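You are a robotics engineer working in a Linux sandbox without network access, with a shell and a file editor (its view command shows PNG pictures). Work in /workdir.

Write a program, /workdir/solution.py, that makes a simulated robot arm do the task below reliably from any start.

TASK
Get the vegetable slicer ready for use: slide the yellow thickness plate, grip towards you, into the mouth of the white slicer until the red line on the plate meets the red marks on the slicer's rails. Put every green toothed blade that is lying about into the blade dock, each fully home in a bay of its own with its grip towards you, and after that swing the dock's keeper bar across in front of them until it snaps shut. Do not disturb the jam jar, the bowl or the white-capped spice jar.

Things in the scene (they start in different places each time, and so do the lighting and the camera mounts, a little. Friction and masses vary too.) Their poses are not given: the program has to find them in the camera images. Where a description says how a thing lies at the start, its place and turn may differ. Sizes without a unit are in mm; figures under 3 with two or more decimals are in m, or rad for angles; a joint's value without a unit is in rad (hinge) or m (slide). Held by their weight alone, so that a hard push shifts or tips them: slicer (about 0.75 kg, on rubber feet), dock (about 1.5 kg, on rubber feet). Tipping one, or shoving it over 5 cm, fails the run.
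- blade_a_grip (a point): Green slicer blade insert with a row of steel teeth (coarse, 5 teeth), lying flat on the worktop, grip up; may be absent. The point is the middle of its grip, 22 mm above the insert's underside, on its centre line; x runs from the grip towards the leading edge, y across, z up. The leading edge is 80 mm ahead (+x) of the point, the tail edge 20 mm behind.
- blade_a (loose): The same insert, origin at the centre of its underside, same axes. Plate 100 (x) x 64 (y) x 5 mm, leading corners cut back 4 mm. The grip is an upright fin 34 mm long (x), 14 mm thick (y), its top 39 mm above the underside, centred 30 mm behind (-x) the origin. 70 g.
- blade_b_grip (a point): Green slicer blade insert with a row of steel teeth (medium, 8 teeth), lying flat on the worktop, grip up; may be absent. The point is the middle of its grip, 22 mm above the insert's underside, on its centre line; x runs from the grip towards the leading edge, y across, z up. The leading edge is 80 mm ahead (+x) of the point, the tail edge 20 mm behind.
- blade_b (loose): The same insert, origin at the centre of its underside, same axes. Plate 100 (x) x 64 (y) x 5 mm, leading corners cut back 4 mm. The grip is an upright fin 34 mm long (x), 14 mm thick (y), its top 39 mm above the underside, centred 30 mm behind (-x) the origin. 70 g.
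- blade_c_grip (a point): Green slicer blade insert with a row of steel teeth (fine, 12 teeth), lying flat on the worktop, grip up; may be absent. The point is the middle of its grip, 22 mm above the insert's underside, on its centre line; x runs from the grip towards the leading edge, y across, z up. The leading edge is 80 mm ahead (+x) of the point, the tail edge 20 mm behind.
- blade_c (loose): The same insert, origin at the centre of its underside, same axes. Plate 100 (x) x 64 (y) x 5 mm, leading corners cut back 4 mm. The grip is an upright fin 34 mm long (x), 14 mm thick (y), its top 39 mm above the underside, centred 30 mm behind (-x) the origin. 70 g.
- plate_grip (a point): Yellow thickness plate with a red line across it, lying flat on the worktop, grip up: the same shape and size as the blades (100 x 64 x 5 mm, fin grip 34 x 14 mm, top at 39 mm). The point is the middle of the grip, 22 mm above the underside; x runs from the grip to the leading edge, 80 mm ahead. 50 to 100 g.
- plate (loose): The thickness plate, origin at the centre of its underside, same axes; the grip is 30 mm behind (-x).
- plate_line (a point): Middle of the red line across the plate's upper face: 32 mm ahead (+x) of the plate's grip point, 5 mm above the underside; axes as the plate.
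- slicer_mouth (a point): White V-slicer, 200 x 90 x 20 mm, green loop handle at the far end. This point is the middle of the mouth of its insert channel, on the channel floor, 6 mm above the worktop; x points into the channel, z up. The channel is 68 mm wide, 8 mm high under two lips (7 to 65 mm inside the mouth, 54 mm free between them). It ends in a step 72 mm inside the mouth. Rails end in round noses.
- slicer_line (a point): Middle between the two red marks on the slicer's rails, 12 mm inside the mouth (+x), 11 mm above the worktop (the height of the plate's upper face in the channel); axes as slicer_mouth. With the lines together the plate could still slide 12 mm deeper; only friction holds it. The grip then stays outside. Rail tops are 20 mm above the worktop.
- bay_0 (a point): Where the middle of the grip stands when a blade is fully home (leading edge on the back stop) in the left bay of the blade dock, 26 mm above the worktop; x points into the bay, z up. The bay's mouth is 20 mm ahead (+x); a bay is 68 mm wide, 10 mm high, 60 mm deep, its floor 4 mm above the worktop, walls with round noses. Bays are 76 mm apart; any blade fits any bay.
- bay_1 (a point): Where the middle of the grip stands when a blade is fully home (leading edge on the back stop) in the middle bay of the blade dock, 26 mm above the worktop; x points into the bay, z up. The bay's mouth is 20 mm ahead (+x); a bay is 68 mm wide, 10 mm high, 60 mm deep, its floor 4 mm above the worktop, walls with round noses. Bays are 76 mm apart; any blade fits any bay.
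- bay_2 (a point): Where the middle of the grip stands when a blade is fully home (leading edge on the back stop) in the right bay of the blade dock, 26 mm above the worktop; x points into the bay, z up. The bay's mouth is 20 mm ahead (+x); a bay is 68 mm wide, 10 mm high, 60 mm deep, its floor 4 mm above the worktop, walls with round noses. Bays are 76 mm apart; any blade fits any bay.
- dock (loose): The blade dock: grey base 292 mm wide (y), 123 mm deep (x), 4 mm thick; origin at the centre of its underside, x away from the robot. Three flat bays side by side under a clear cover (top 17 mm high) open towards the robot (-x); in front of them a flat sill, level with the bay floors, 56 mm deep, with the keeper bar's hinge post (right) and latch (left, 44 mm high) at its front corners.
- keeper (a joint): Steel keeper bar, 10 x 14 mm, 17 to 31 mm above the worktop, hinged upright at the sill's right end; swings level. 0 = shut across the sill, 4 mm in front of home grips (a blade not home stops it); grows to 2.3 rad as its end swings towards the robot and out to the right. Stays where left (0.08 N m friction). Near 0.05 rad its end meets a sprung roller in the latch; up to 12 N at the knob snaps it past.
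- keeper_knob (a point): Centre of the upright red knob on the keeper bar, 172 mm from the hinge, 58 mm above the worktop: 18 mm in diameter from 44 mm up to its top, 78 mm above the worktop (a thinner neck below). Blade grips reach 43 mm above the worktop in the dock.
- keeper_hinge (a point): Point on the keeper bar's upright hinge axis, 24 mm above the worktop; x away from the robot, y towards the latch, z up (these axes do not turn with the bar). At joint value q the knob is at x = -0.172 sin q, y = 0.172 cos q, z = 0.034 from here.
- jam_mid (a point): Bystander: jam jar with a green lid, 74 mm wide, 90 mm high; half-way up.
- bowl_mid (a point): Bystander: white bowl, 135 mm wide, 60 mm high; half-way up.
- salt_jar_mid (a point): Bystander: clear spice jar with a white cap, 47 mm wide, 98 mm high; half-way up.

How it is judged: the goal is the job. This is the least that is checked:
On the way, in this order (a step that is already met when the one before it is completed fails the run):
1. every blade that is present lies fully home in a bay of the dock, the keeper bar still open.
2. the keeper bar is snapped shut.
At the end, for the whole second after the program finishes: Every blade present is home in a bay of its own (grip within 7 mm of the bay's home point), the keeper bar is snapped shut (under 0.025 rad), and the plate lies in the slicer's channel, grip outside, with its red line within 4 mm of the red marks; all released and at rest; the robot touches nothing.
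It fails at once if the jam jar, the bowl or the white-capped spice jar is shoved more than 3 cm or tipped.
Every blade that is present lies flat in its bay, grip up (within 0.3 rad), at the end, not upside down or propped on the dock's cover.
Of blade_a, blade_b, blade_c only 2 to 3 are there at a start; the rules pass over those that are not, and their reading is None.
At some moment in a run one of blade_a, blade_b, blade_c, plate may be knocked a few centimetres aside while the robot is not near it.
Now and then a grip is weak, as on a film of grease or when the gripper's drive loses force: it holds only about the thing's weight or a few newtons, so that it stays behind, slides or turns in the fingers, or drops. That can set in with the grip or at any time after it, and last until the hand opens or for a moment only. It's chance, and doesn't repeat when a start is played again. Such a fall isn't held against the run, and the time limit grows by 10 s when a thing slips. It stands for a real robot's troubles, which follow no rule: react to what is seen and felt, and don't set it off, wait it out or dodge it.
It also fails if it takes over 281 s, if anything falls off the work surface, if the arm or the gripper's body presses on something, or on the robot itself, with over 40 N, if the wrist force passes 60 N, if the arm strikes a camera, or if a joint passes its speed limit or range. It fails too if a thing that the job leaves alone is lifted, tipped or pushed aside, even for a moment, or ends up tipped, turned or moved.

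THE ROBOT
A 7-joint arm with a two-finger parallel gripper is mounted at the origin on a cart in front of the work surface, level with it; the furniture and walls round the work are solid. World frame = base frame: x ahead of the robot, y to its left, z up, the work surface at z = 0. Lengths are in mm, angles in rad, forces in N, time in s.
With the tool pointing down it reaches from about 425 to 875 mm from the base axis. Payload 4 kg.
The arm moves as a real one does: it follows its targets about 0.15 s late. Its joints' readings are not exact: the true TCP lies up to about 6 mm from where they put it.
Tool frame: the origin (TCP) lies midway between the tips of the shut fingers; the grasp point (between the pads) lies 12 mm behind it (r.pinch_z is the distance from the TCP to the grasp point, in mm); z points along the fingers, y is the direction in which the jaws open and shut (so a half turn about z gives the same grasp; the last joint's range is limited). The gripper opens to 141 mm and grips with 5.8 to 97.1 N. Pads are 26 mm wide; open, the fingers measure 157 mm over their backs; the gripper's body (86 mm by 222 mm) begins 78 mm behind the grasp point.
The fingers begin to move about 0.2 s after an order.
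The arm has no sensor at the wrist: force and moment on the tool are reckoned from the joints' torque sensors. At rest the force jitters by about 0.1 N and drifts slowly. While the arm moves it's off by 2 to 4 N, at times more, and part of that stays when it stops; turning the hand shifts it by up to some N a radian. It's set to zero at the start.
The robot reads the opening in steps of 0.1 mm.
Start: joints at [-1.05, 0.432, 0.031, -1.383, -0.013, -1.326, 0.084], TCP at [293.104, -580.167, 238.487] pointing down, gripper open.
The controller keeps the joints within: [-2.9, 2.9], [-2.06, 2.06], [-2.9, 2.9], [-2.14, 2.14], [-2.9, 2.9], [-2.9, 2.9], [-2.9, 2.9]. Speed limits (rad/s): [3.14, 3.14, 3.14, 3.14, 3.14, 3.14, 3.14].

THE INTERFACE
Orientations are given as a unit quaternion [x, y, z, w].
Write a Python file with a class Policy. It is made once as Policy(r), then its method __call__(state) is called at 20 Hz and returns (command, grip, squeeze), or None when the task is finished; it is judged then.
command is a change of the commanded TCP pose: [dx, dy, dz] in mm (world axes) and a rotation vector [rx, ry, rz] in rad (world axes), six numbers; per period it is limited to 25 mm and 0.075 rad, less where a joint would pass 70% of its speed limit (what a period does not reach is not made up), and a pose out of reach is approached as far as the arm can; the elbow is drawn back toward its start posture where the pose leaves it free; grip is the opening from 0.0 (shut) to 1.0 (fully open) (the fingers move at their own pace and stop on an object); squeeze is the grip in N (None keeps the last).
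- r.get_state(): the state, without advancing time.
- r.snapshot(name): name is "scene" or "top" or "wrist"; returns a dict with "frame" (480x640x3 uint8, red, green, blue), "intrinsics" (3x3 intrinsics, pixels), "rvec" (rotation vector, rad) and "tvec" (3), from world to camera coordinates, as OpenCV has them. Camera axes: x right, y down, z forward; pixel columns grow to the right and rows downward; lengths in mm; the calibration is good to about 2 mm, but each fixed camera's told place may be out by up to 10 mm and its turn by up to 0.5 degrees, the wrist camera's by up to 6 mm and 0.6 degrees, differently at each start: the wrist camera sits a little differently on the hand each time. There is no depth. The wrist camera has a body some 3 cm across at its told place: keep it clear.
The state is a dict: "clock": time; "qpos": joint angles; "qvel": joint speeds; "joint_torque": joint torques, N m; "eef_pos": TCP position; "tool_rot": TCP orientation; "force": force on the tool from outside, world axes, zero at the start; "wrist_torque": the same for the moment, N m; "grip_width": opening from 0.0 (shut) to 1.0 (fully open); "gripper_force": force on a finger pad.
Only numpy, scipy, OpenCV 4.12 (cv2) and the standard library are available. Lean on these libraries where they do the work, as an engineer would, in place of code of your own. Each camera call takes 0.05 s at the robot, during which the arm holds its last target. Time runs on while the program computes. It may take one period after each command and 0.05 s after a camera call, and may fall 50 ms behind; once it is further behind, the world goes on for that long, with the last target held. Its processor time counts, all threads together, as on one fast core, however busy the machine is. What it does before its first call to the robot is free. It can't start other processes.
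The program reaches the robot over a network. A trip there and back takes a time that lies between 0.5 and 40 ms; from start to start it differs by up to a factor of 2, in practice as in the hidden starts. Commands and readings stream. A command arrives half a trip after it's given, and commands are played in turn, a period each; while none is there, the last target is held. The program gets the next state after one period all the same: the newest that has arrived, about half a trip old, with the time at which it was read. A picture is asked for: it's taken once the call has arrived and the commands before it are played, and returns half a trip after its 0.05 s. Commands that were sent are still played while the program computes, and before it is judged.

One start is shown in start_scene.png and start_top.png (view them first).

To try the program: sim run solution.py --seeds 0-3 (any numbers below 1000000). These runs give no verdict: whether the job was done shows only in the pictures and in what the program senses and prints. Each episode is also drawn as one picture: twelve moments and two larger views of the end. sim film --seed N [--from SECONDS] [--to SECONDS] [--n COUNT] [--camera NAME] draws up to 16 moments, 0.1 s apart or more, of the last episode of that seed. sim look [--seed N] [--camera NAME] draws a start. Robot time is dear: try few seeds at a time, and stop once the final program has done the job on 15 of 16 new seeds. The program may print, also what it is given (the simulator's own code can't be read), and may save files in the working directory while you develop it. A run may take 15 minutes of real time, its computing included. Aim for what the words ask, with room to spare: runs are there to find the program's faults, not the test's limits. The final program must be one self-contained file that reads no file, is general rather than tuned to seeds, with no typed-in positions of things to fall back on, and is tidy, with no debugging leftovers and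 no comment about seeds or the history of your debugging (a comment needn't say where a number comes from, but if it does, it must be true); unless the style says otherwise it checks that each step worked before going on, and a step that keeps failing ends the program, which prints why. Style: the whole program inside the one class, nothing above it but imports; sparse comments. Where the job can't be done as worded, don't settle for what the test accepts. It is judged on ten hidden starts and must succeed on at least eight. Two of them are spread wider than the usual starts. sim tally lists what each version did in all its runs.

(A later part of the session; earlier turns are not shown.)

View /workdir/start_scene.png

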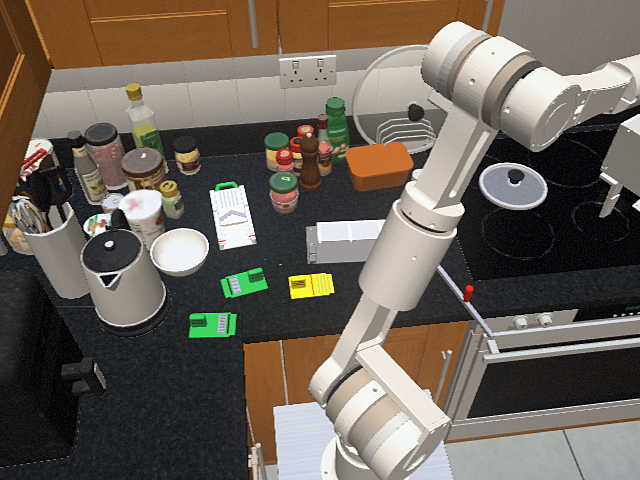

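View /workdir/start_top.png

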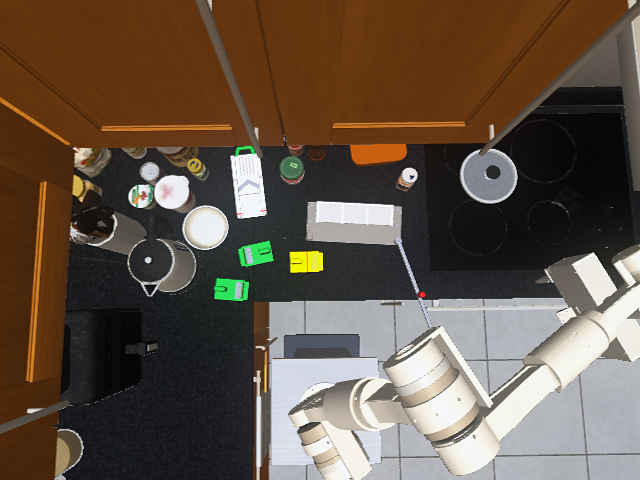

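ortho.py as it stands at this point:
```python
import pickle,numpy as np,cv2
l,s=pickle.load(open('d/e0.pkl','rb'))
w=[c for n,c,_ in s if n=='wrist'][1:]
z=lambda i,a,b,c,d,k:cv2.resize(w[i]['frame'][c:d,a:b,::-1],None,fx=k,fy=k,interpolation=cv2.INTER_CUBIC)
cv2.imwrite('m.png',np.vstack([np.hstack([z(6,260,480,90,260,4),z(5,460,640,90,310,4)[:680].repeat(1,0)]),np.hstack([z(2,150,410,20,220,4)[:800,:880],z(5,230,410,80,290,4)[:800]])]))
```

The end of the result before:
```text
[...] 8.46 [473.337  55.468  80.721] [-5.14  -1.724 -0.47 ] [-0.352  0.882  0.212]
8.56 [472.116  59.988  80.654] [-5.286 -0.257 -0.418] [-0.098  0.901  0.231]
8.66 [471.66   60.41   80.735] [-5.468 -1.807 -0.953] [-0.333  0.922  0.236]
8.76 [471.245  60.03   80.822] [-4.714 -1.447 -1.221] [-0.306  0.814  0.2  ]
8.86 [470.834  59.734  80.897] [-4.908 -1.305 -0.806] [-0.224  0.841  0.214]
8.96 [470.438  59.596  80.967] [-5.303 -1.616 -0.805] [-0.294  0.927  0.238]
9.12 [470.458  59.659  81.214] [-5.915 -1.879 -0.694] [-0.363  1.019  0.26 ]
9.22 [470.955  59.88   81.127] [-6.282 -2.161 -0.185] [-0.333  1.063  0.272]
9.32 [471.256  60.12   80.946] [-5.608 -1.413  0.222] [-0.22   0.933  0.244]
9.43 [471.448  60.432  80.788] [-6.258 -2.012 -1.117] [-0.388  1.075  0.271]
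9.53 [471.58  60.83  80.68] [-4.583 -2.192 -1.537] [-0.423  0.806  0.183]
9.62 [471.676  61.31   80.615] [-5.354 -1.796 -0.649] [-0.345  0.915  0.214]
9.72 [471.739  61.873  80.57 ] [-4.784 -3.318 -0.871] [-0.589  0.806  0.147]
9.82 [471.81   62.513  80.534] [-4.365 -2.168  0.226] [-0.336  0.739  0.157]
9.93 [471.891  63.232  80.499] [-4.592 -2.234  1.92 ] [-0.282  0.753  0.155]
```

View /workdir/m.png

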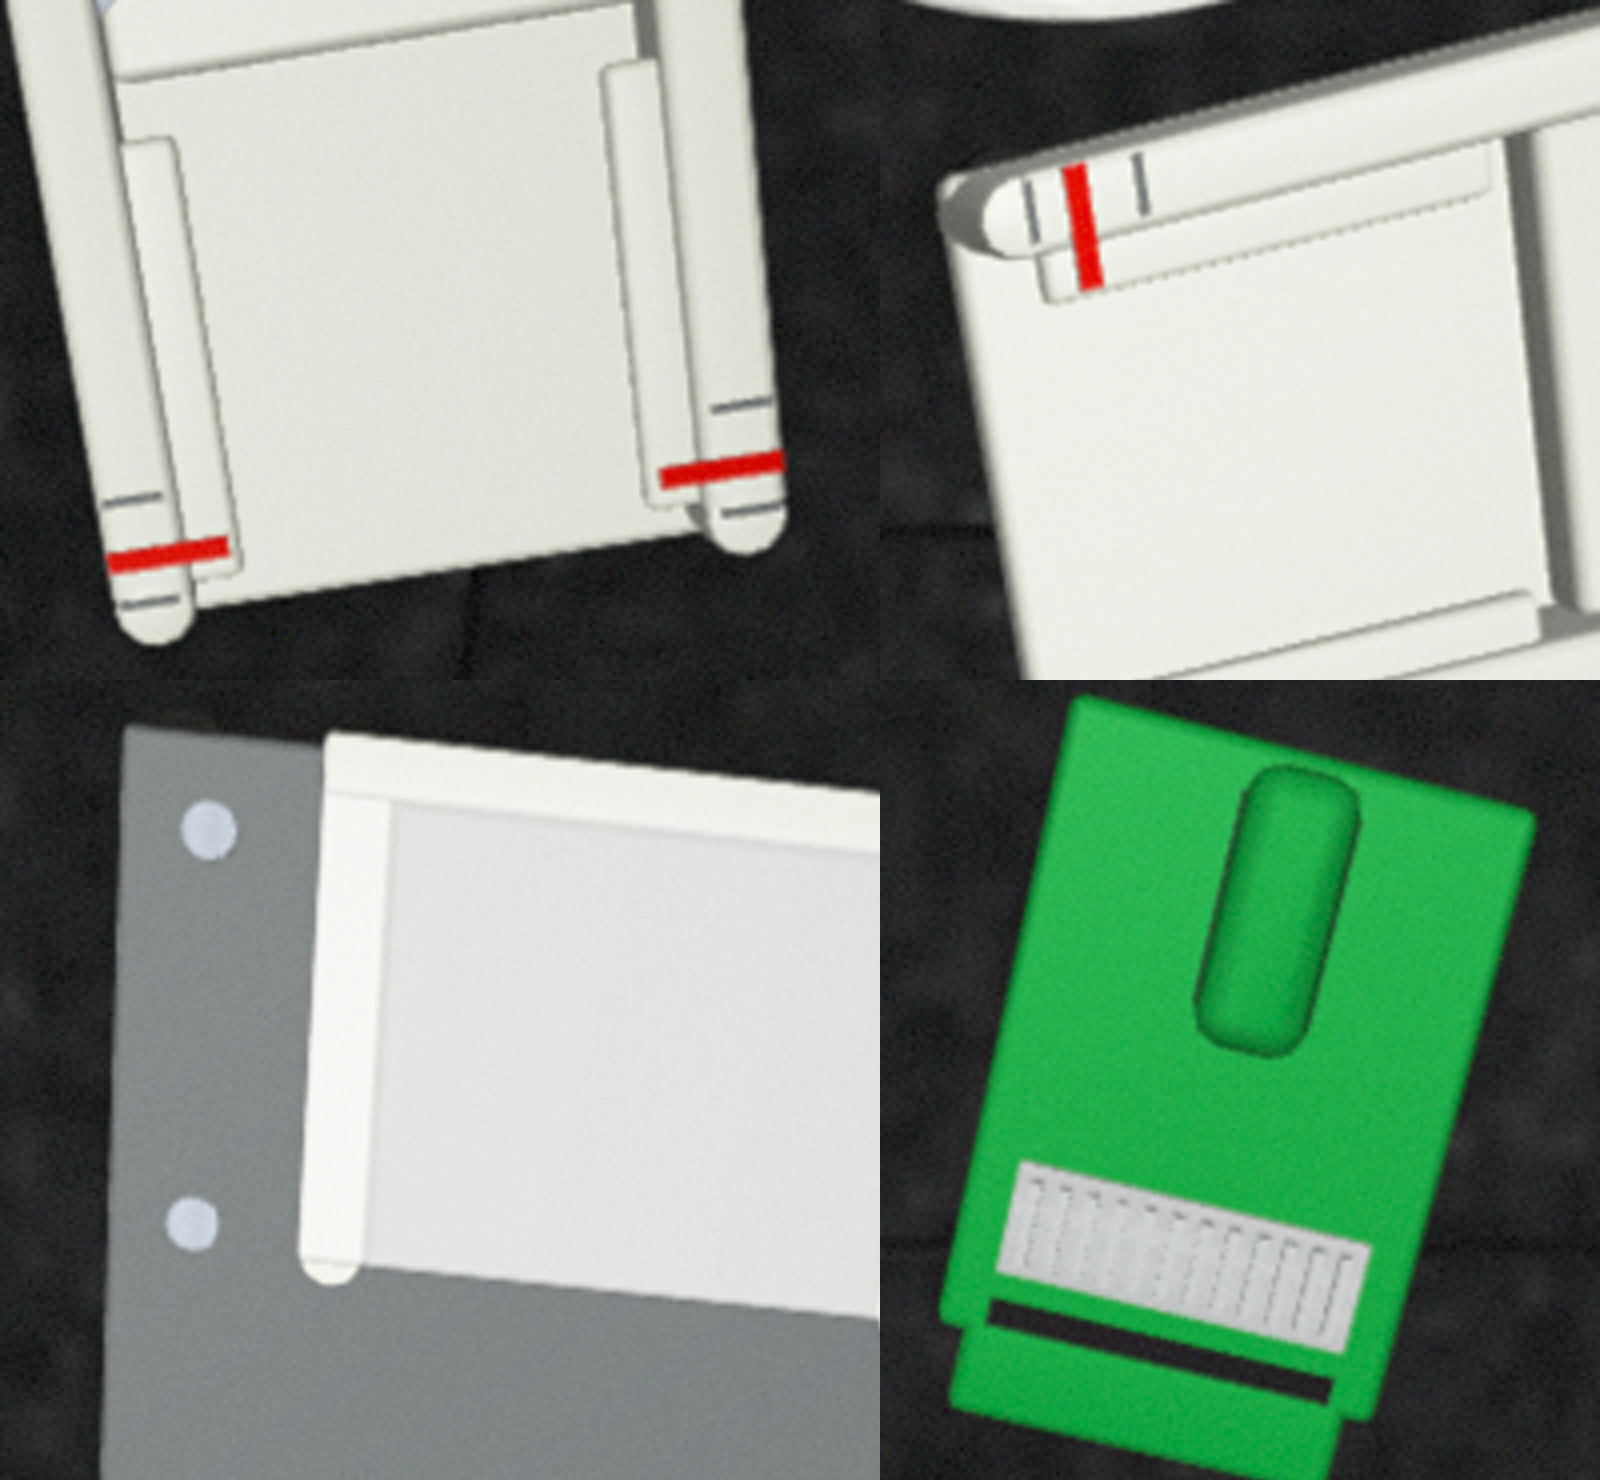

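```bash
cd /workdir; cat > ortho.py <<'E'
import pickle,numpy as np,cv2
np.set_printoptions(precision=1,suppress=True)
l,s=pickle.load(open('d/e0.pkl','rb'))
w=[c for n,c,_ in s if n=='wrist'][1:]
def bp(c,u,v,z):
    Rc=cv2.Rodrigues(np.array(c['rvec']))[0];o=-Rc.T@np.ravel(c['tvec']);d=Rc.T@np.linalg.solve(c['intrinsics'],[u,v,1]);return o+d*(z-o[2])/d[2]
def orth(c,a,b,z,org,xr,yr,k):
    # a,b: left & right px of a transverse line at local x=org
    A,B=bp(c,*a,z),bp(c,*b,z);print(A,B,np.linalg.norm(A-B));ey=(A-B)/np.linalg.norm(A-B);ex=np.array([ey[1],-ey[0],0]);o=(A+B)/2-ex*org
    X,Y=np.meshgrid(np.arange(xr[1],xr[0],-1/k),np.arange(yr,-yr,-1/k),indexing='ij')
    P=o+X[...,None]*ex+Y[...,None]*ey
    uv=cv2.projectPoints(P.reshape(-1,3),np.array(c['rvec']),np.array(c['tvec']),np.array(c['intrinsics']),None)[0].reshape(*X.shape,2).astype('f4')
    im=cv2.remap(c['frame'][...,::-1].copy(),uv,None,cv2.INTER_CUBIC)
    for x in range(xr[0]//10*10,xr[1],10):
        v=int((xr[1]-x)*k);im[v:v+1,::4]=(255,0,255);cv2.putText(im,str(x),(0,v),0,.4,(0,255,255))
    for y in range(-yr//10*10+10,yr,10):
        u=int((yr-y)*k);im[::4,u:u+1]=(255,0,255);cv2.putText(im,str(y),(u,10),0,.35,(0,255,255))
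    return im
a=orth(w[6],(260+168/4,90+553/4),(260+722/4,90+470/4),20,12,(-10,90),50,6)
b=orth(w[5],(230+(1535-880)/4,80+(815-680)/4),(230+(1072-880)/4,80+(693-680)/4),5,-20,(-20,80),50,6)[::1]
c=orth(w[4],(283,317),(391,315),5,32,(-15,85),50,6)
d=orth(w[1],(247,126),(590,163),17,0,(-70,80),150,6)
cv2.imwrite('m.png',np.vstack([np.hstack([a,b,c]),d]))
E
python3 ortho.py
```

View /workdir/m.png

```text
[558.2 256.2  20. ] [576.4 185.   20. ] 73.42328103955862
[504.2 269.7   5. ] [443.1 285.    5. ] 63.04072340942452
[517.6 116.6   5. ] [454.1 115.4   5. ] 63.50930990643124
[572.8 -29.   17. ] [ 549.2 -254.    17. ] 226.21951774638444
```

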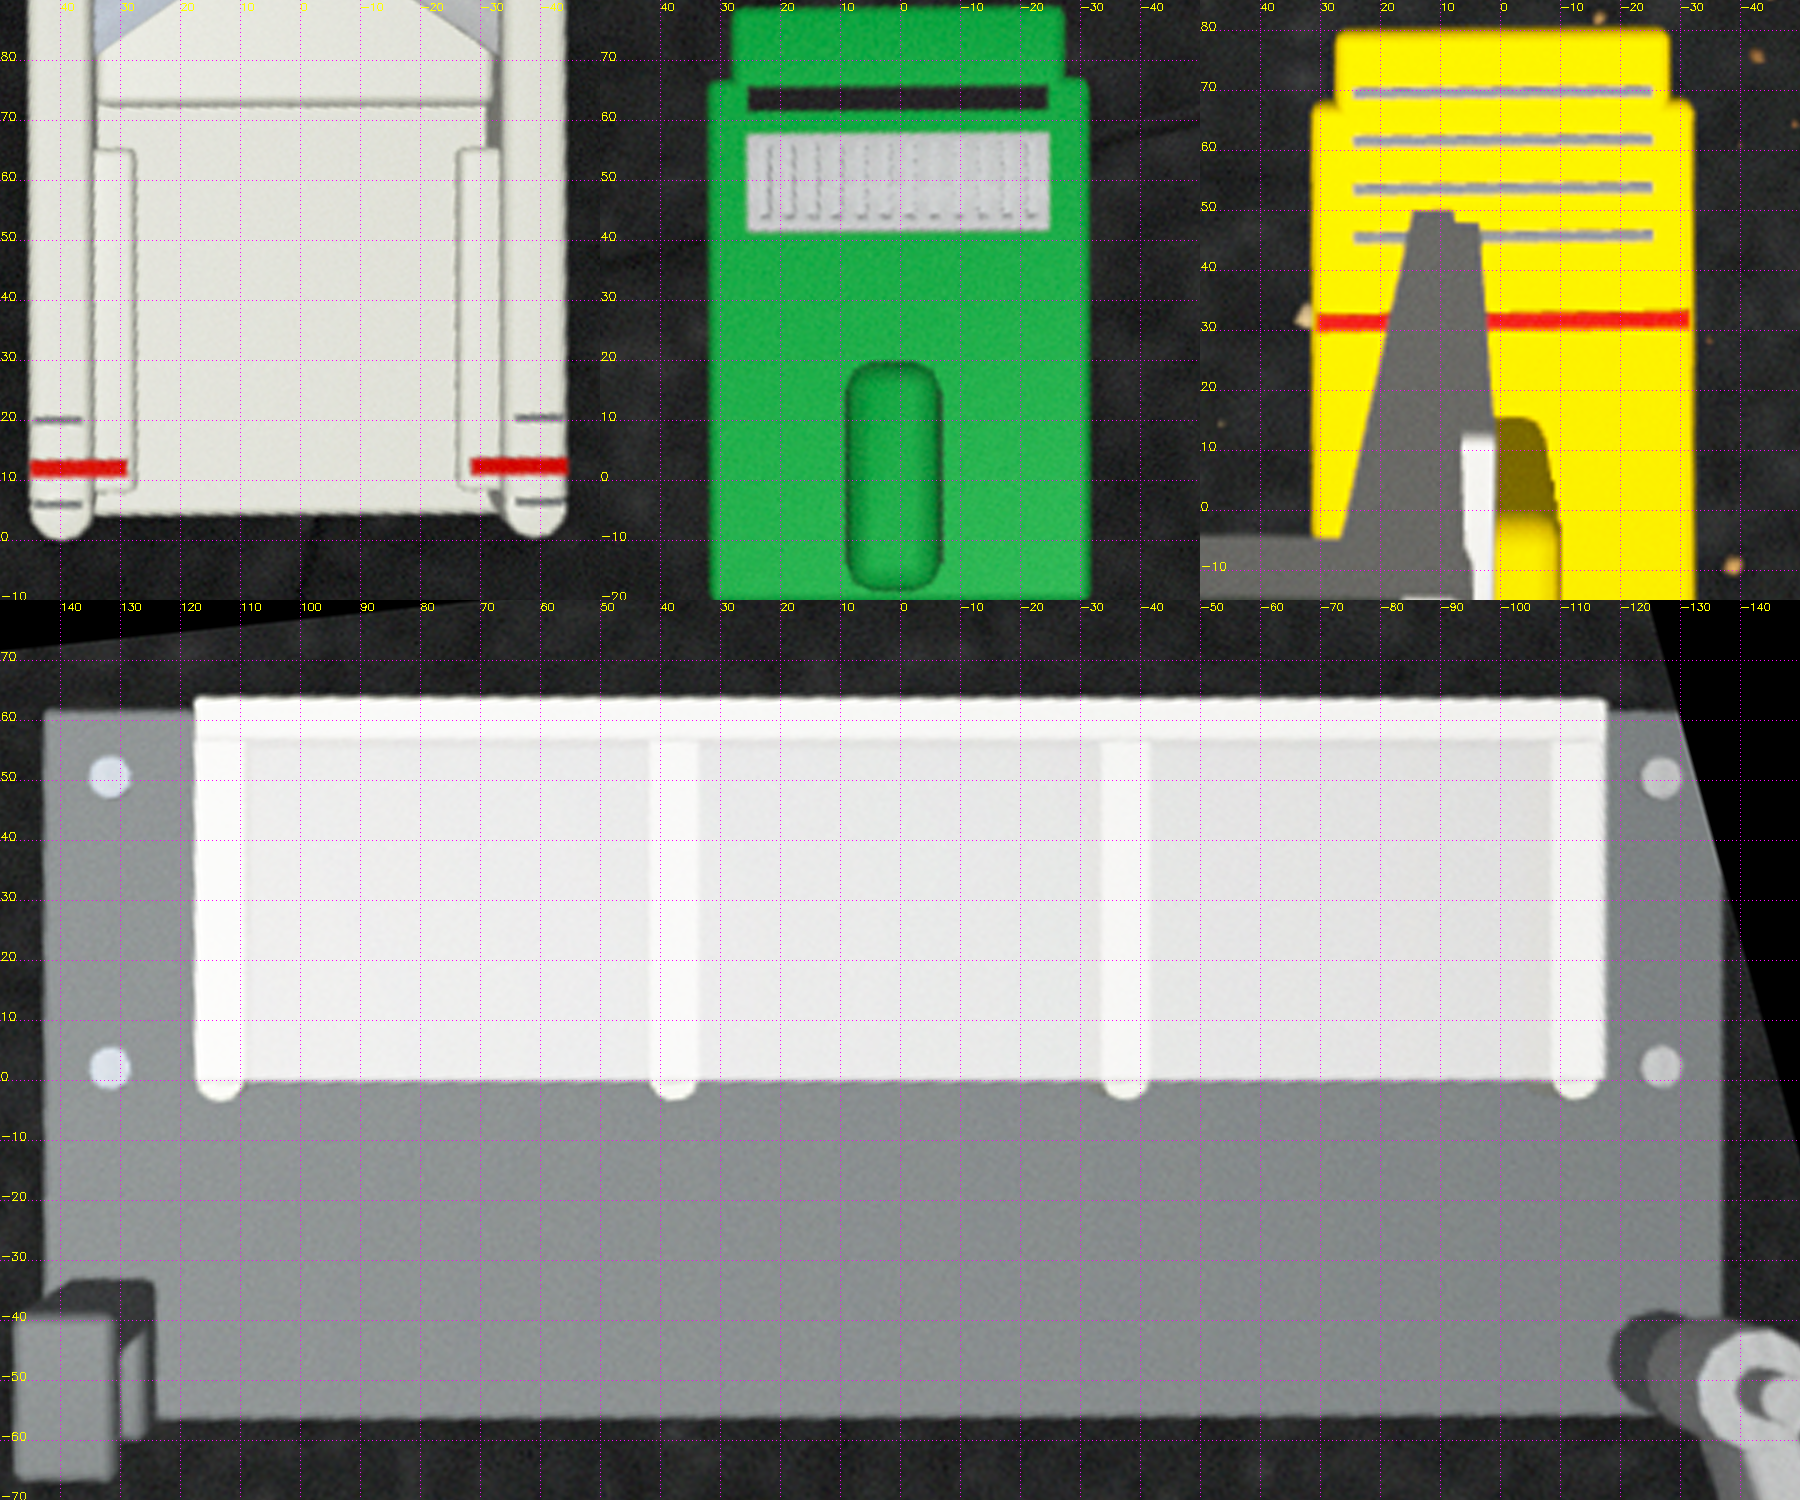

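```bash
cd /workdir; cat > p2.py <<'E'
import pickle,time,numpy as np
class Policy:
    def __init__(s,r): s.r=r
    def __call__(s,st):
        a=s.r.snapshot('top');b=s.r.snapshot('scene')
        pickle.dump((a,b),open('d/top_%d.pkl'%int(a['frame'].sum()),'wb'))
E
sim run p2.py --seeds 1-16 | tail -3; cat > o2.py <<'E'
import pickle,glob,os,numpy as np,cv2
ims=[]
for f in sorted(glob.glob('d/top_*.pkl'),key=os.path.getmtime):
    c,_=pickle.load(open(f,'rb'))
    X,Y=np.meshgrid(np.arange(850,250,-2.),np.arange(600,-400,-2.),indexing='ij');P=np.stack([X,Y,0*X],-1)
    uv=cv2.projectPoints(P.reshape(-1,3),np.array(c['rvec']),np.array(c['tvec']),np.array(c['intrinsics']),None)[0].reshape(*X.shape,2).astype('f4')
    im=cv2.remap(c['frame'][...,::-1].copy(),uv,None,cv2.INTER_CUBIC); im=(255*(im/255)**.7).astype('u1')
    im[25::50,::3]=(255,0,255);im[::3,::50]=(255,0,255);ims.append(im)
cv2.imwrite('m.png',np.vstack([np.hstack(ims[i*4:i*4+4]) for i in range(4)]))
l,s=pickle.load(open('d/e0.pkl','rb'))
def ray(c,u,v):
    Rc=cv2.Rodrigues(np.array(c['rvec']))[0];o=-Rc.T@np.ravel(c['tvec']);return o,Rc.T@np.linalg.solve(c['intrinsics'],[u,v,1])
def tri(a,b):
    (p,d),(q,e)=ray(s[1][1],*a),ray(s[0][1],*b); t=np.linalg.lstsq(np.c_[d,-e],q-p,rcond=None)[0]; return (p+t[0]*d).round(),(q+t[1]*e).round()
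print('lid',tri((95,243),(150,264)),'spout',tri((93,285),(151,299)),'cup',tri((270,38),(291,151)),'handle',tri((243,33),(265,160)))
E
python3 o2.py
```

View /workdir/m.png

```text
seed 16: ran (1.42 s)
  peaks (forces smoothed over 0.04 s; joint_speed as a share of its limit): {'wrist_N': 0.02, 'joint_speed': 0.0}
16 run
lid (array([439., 459., 183.]), array([438., 467., 186.])) spout (array([348., 460., 162.]), array([348., 467., 164.])) cup (array([638.,  60., 479.]), array([640.,  82., 481.])) handle (array([608., 110., 512.]), array([610., 131., 515.]))
```

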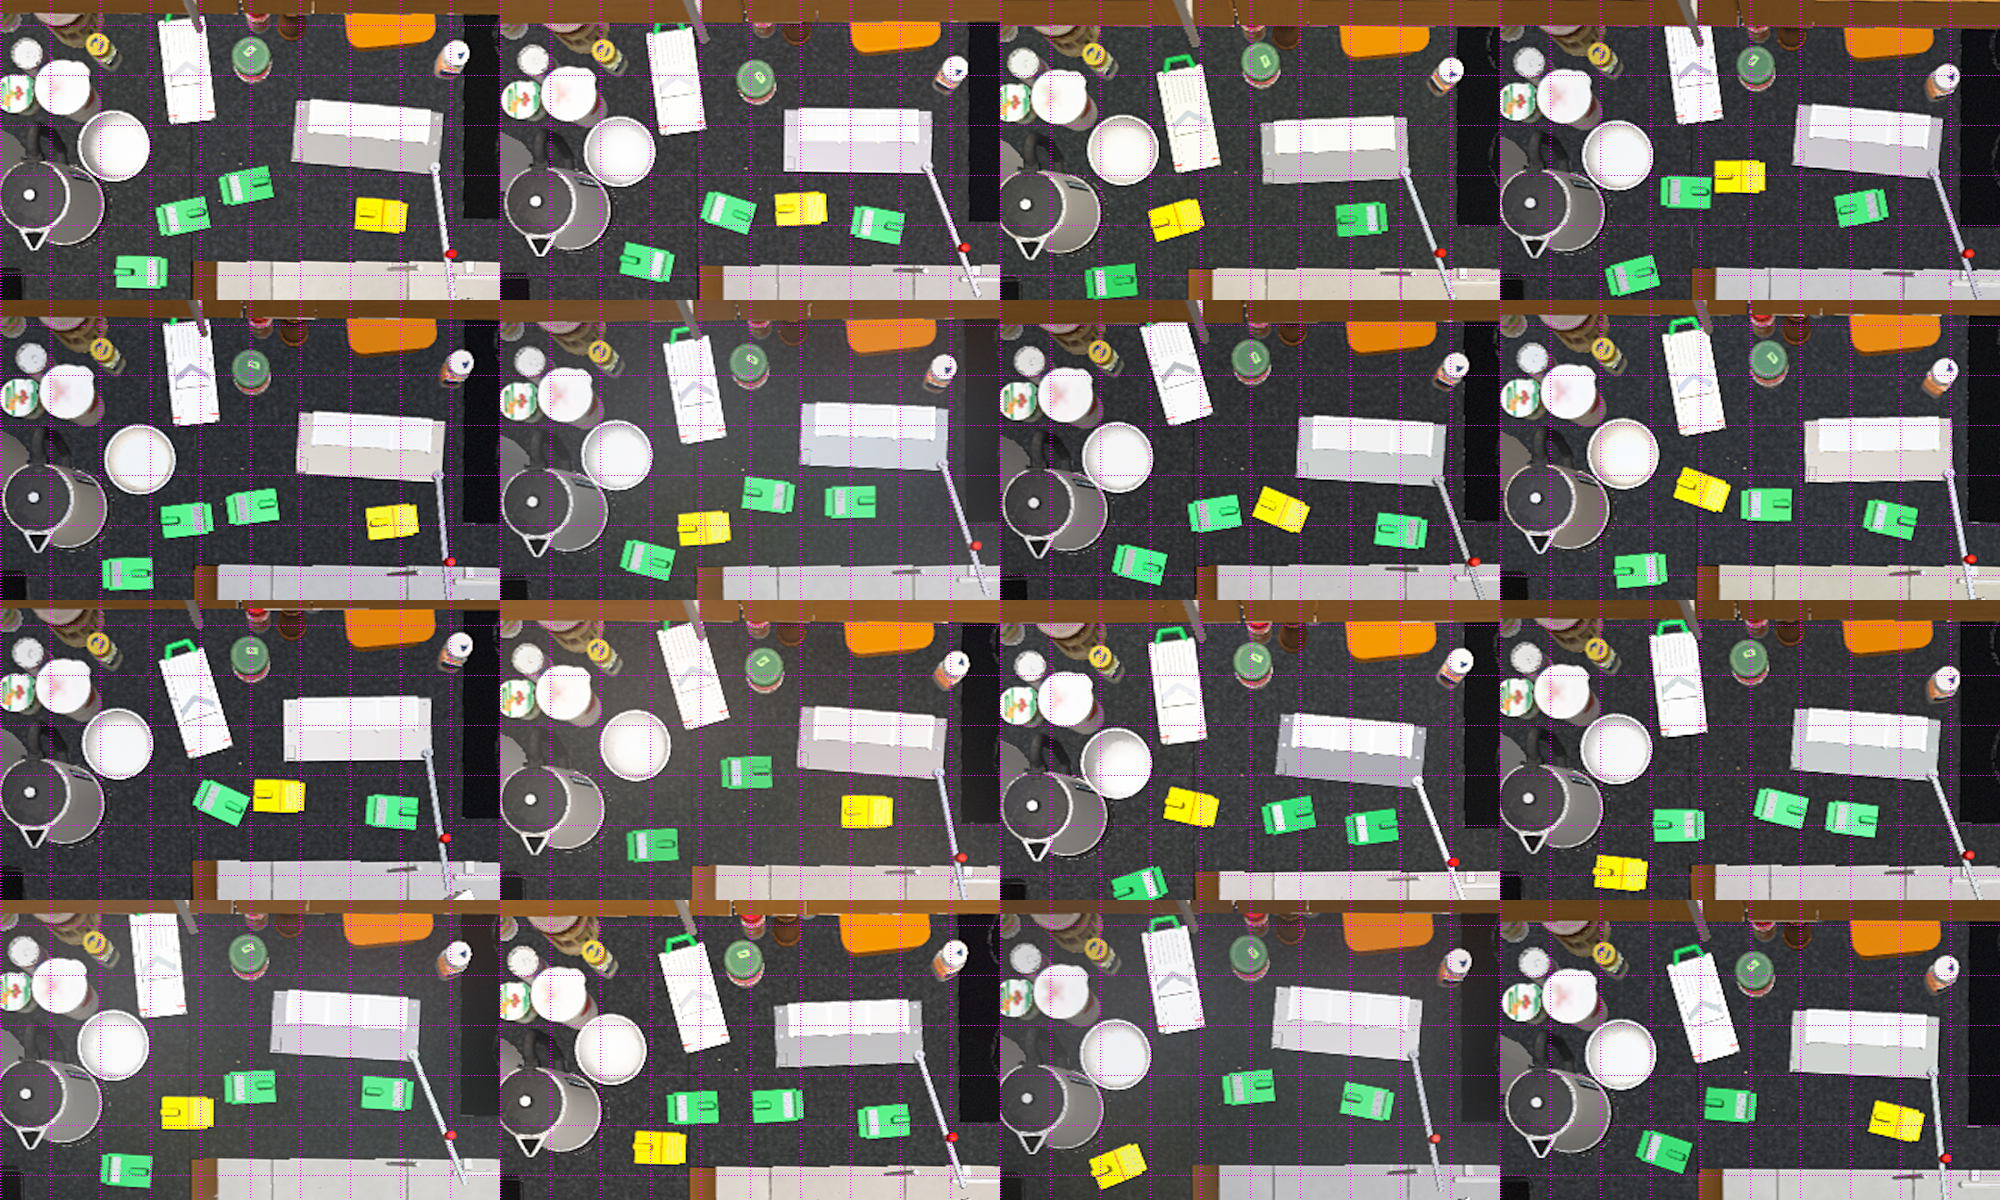

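```bash
cd /workdir; cat > o3.py <<'E'
import pickle,numpy as np,cv2,itertools,glob,os
from scipy.spatial.transform import Rotation as R
l,s=pickle.load(open('d/e0.pkl','rb'))
def pr(c,P): return cv2.projectPoints(np.array(P,float).reshape(-1,3),np.array(c['rvec']),np.array(c['tvec']),np.array(c['intrinsics']),None)[0].reshape(-1,2)
def view(c,segs,ctr,h=80,k=4):
    u,v=pr(c,ctr)[0].astype(int);f=cv2.copyMakeBorder(c['frame'][...,::-1].copy(),200,200,200,200,0)
    im=cv2.resize(f[v-h+200:v+h+200,u-h+200:u+h+200],None,fx=k,fy=k,interpolation=cv2.INTER_CUBIC)
    for sg in segs: cv2.polylines(im,[((pr(c,sg)-[u-h,v-h]+.5)*k).astype('i4')],True,(0,0,255),1)
    return im
out=[]
for i in [0,1,-1,5]:
    n,c,st=[x for x in s][i] if i!=5 else [x for x in s if x[0]=='scene'][1]
    T=lambda p:R.from_quat(st['tool_rot']).apply(p)+st['eef_pos']
    segs=[T([[43,111,z],[43,-111,z],[-43,-111,z],[-43,111,z]]) for z in(-90,-190)]+[T([[0,0,0],[0,0,-300]])]
    out.append(view(c,segs,T([0,0,-120])))
a=np.linspace(0,6.28,40)
for i in (0,1):
    segs=[np.c_[440+r*np.cos(a),468+r*np.sin(a),0*a+z] for r,z in[(82,15),(72,100),(60,175)]]
    out.append(view(s[i][1],segs,[440,468,90]))
cv2.imwrite('m.png',np.vstack([np.hstack(out[:3]),np.hstack(out[3:])]))
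E
python3 o3.py
```

View /workdir/m.png

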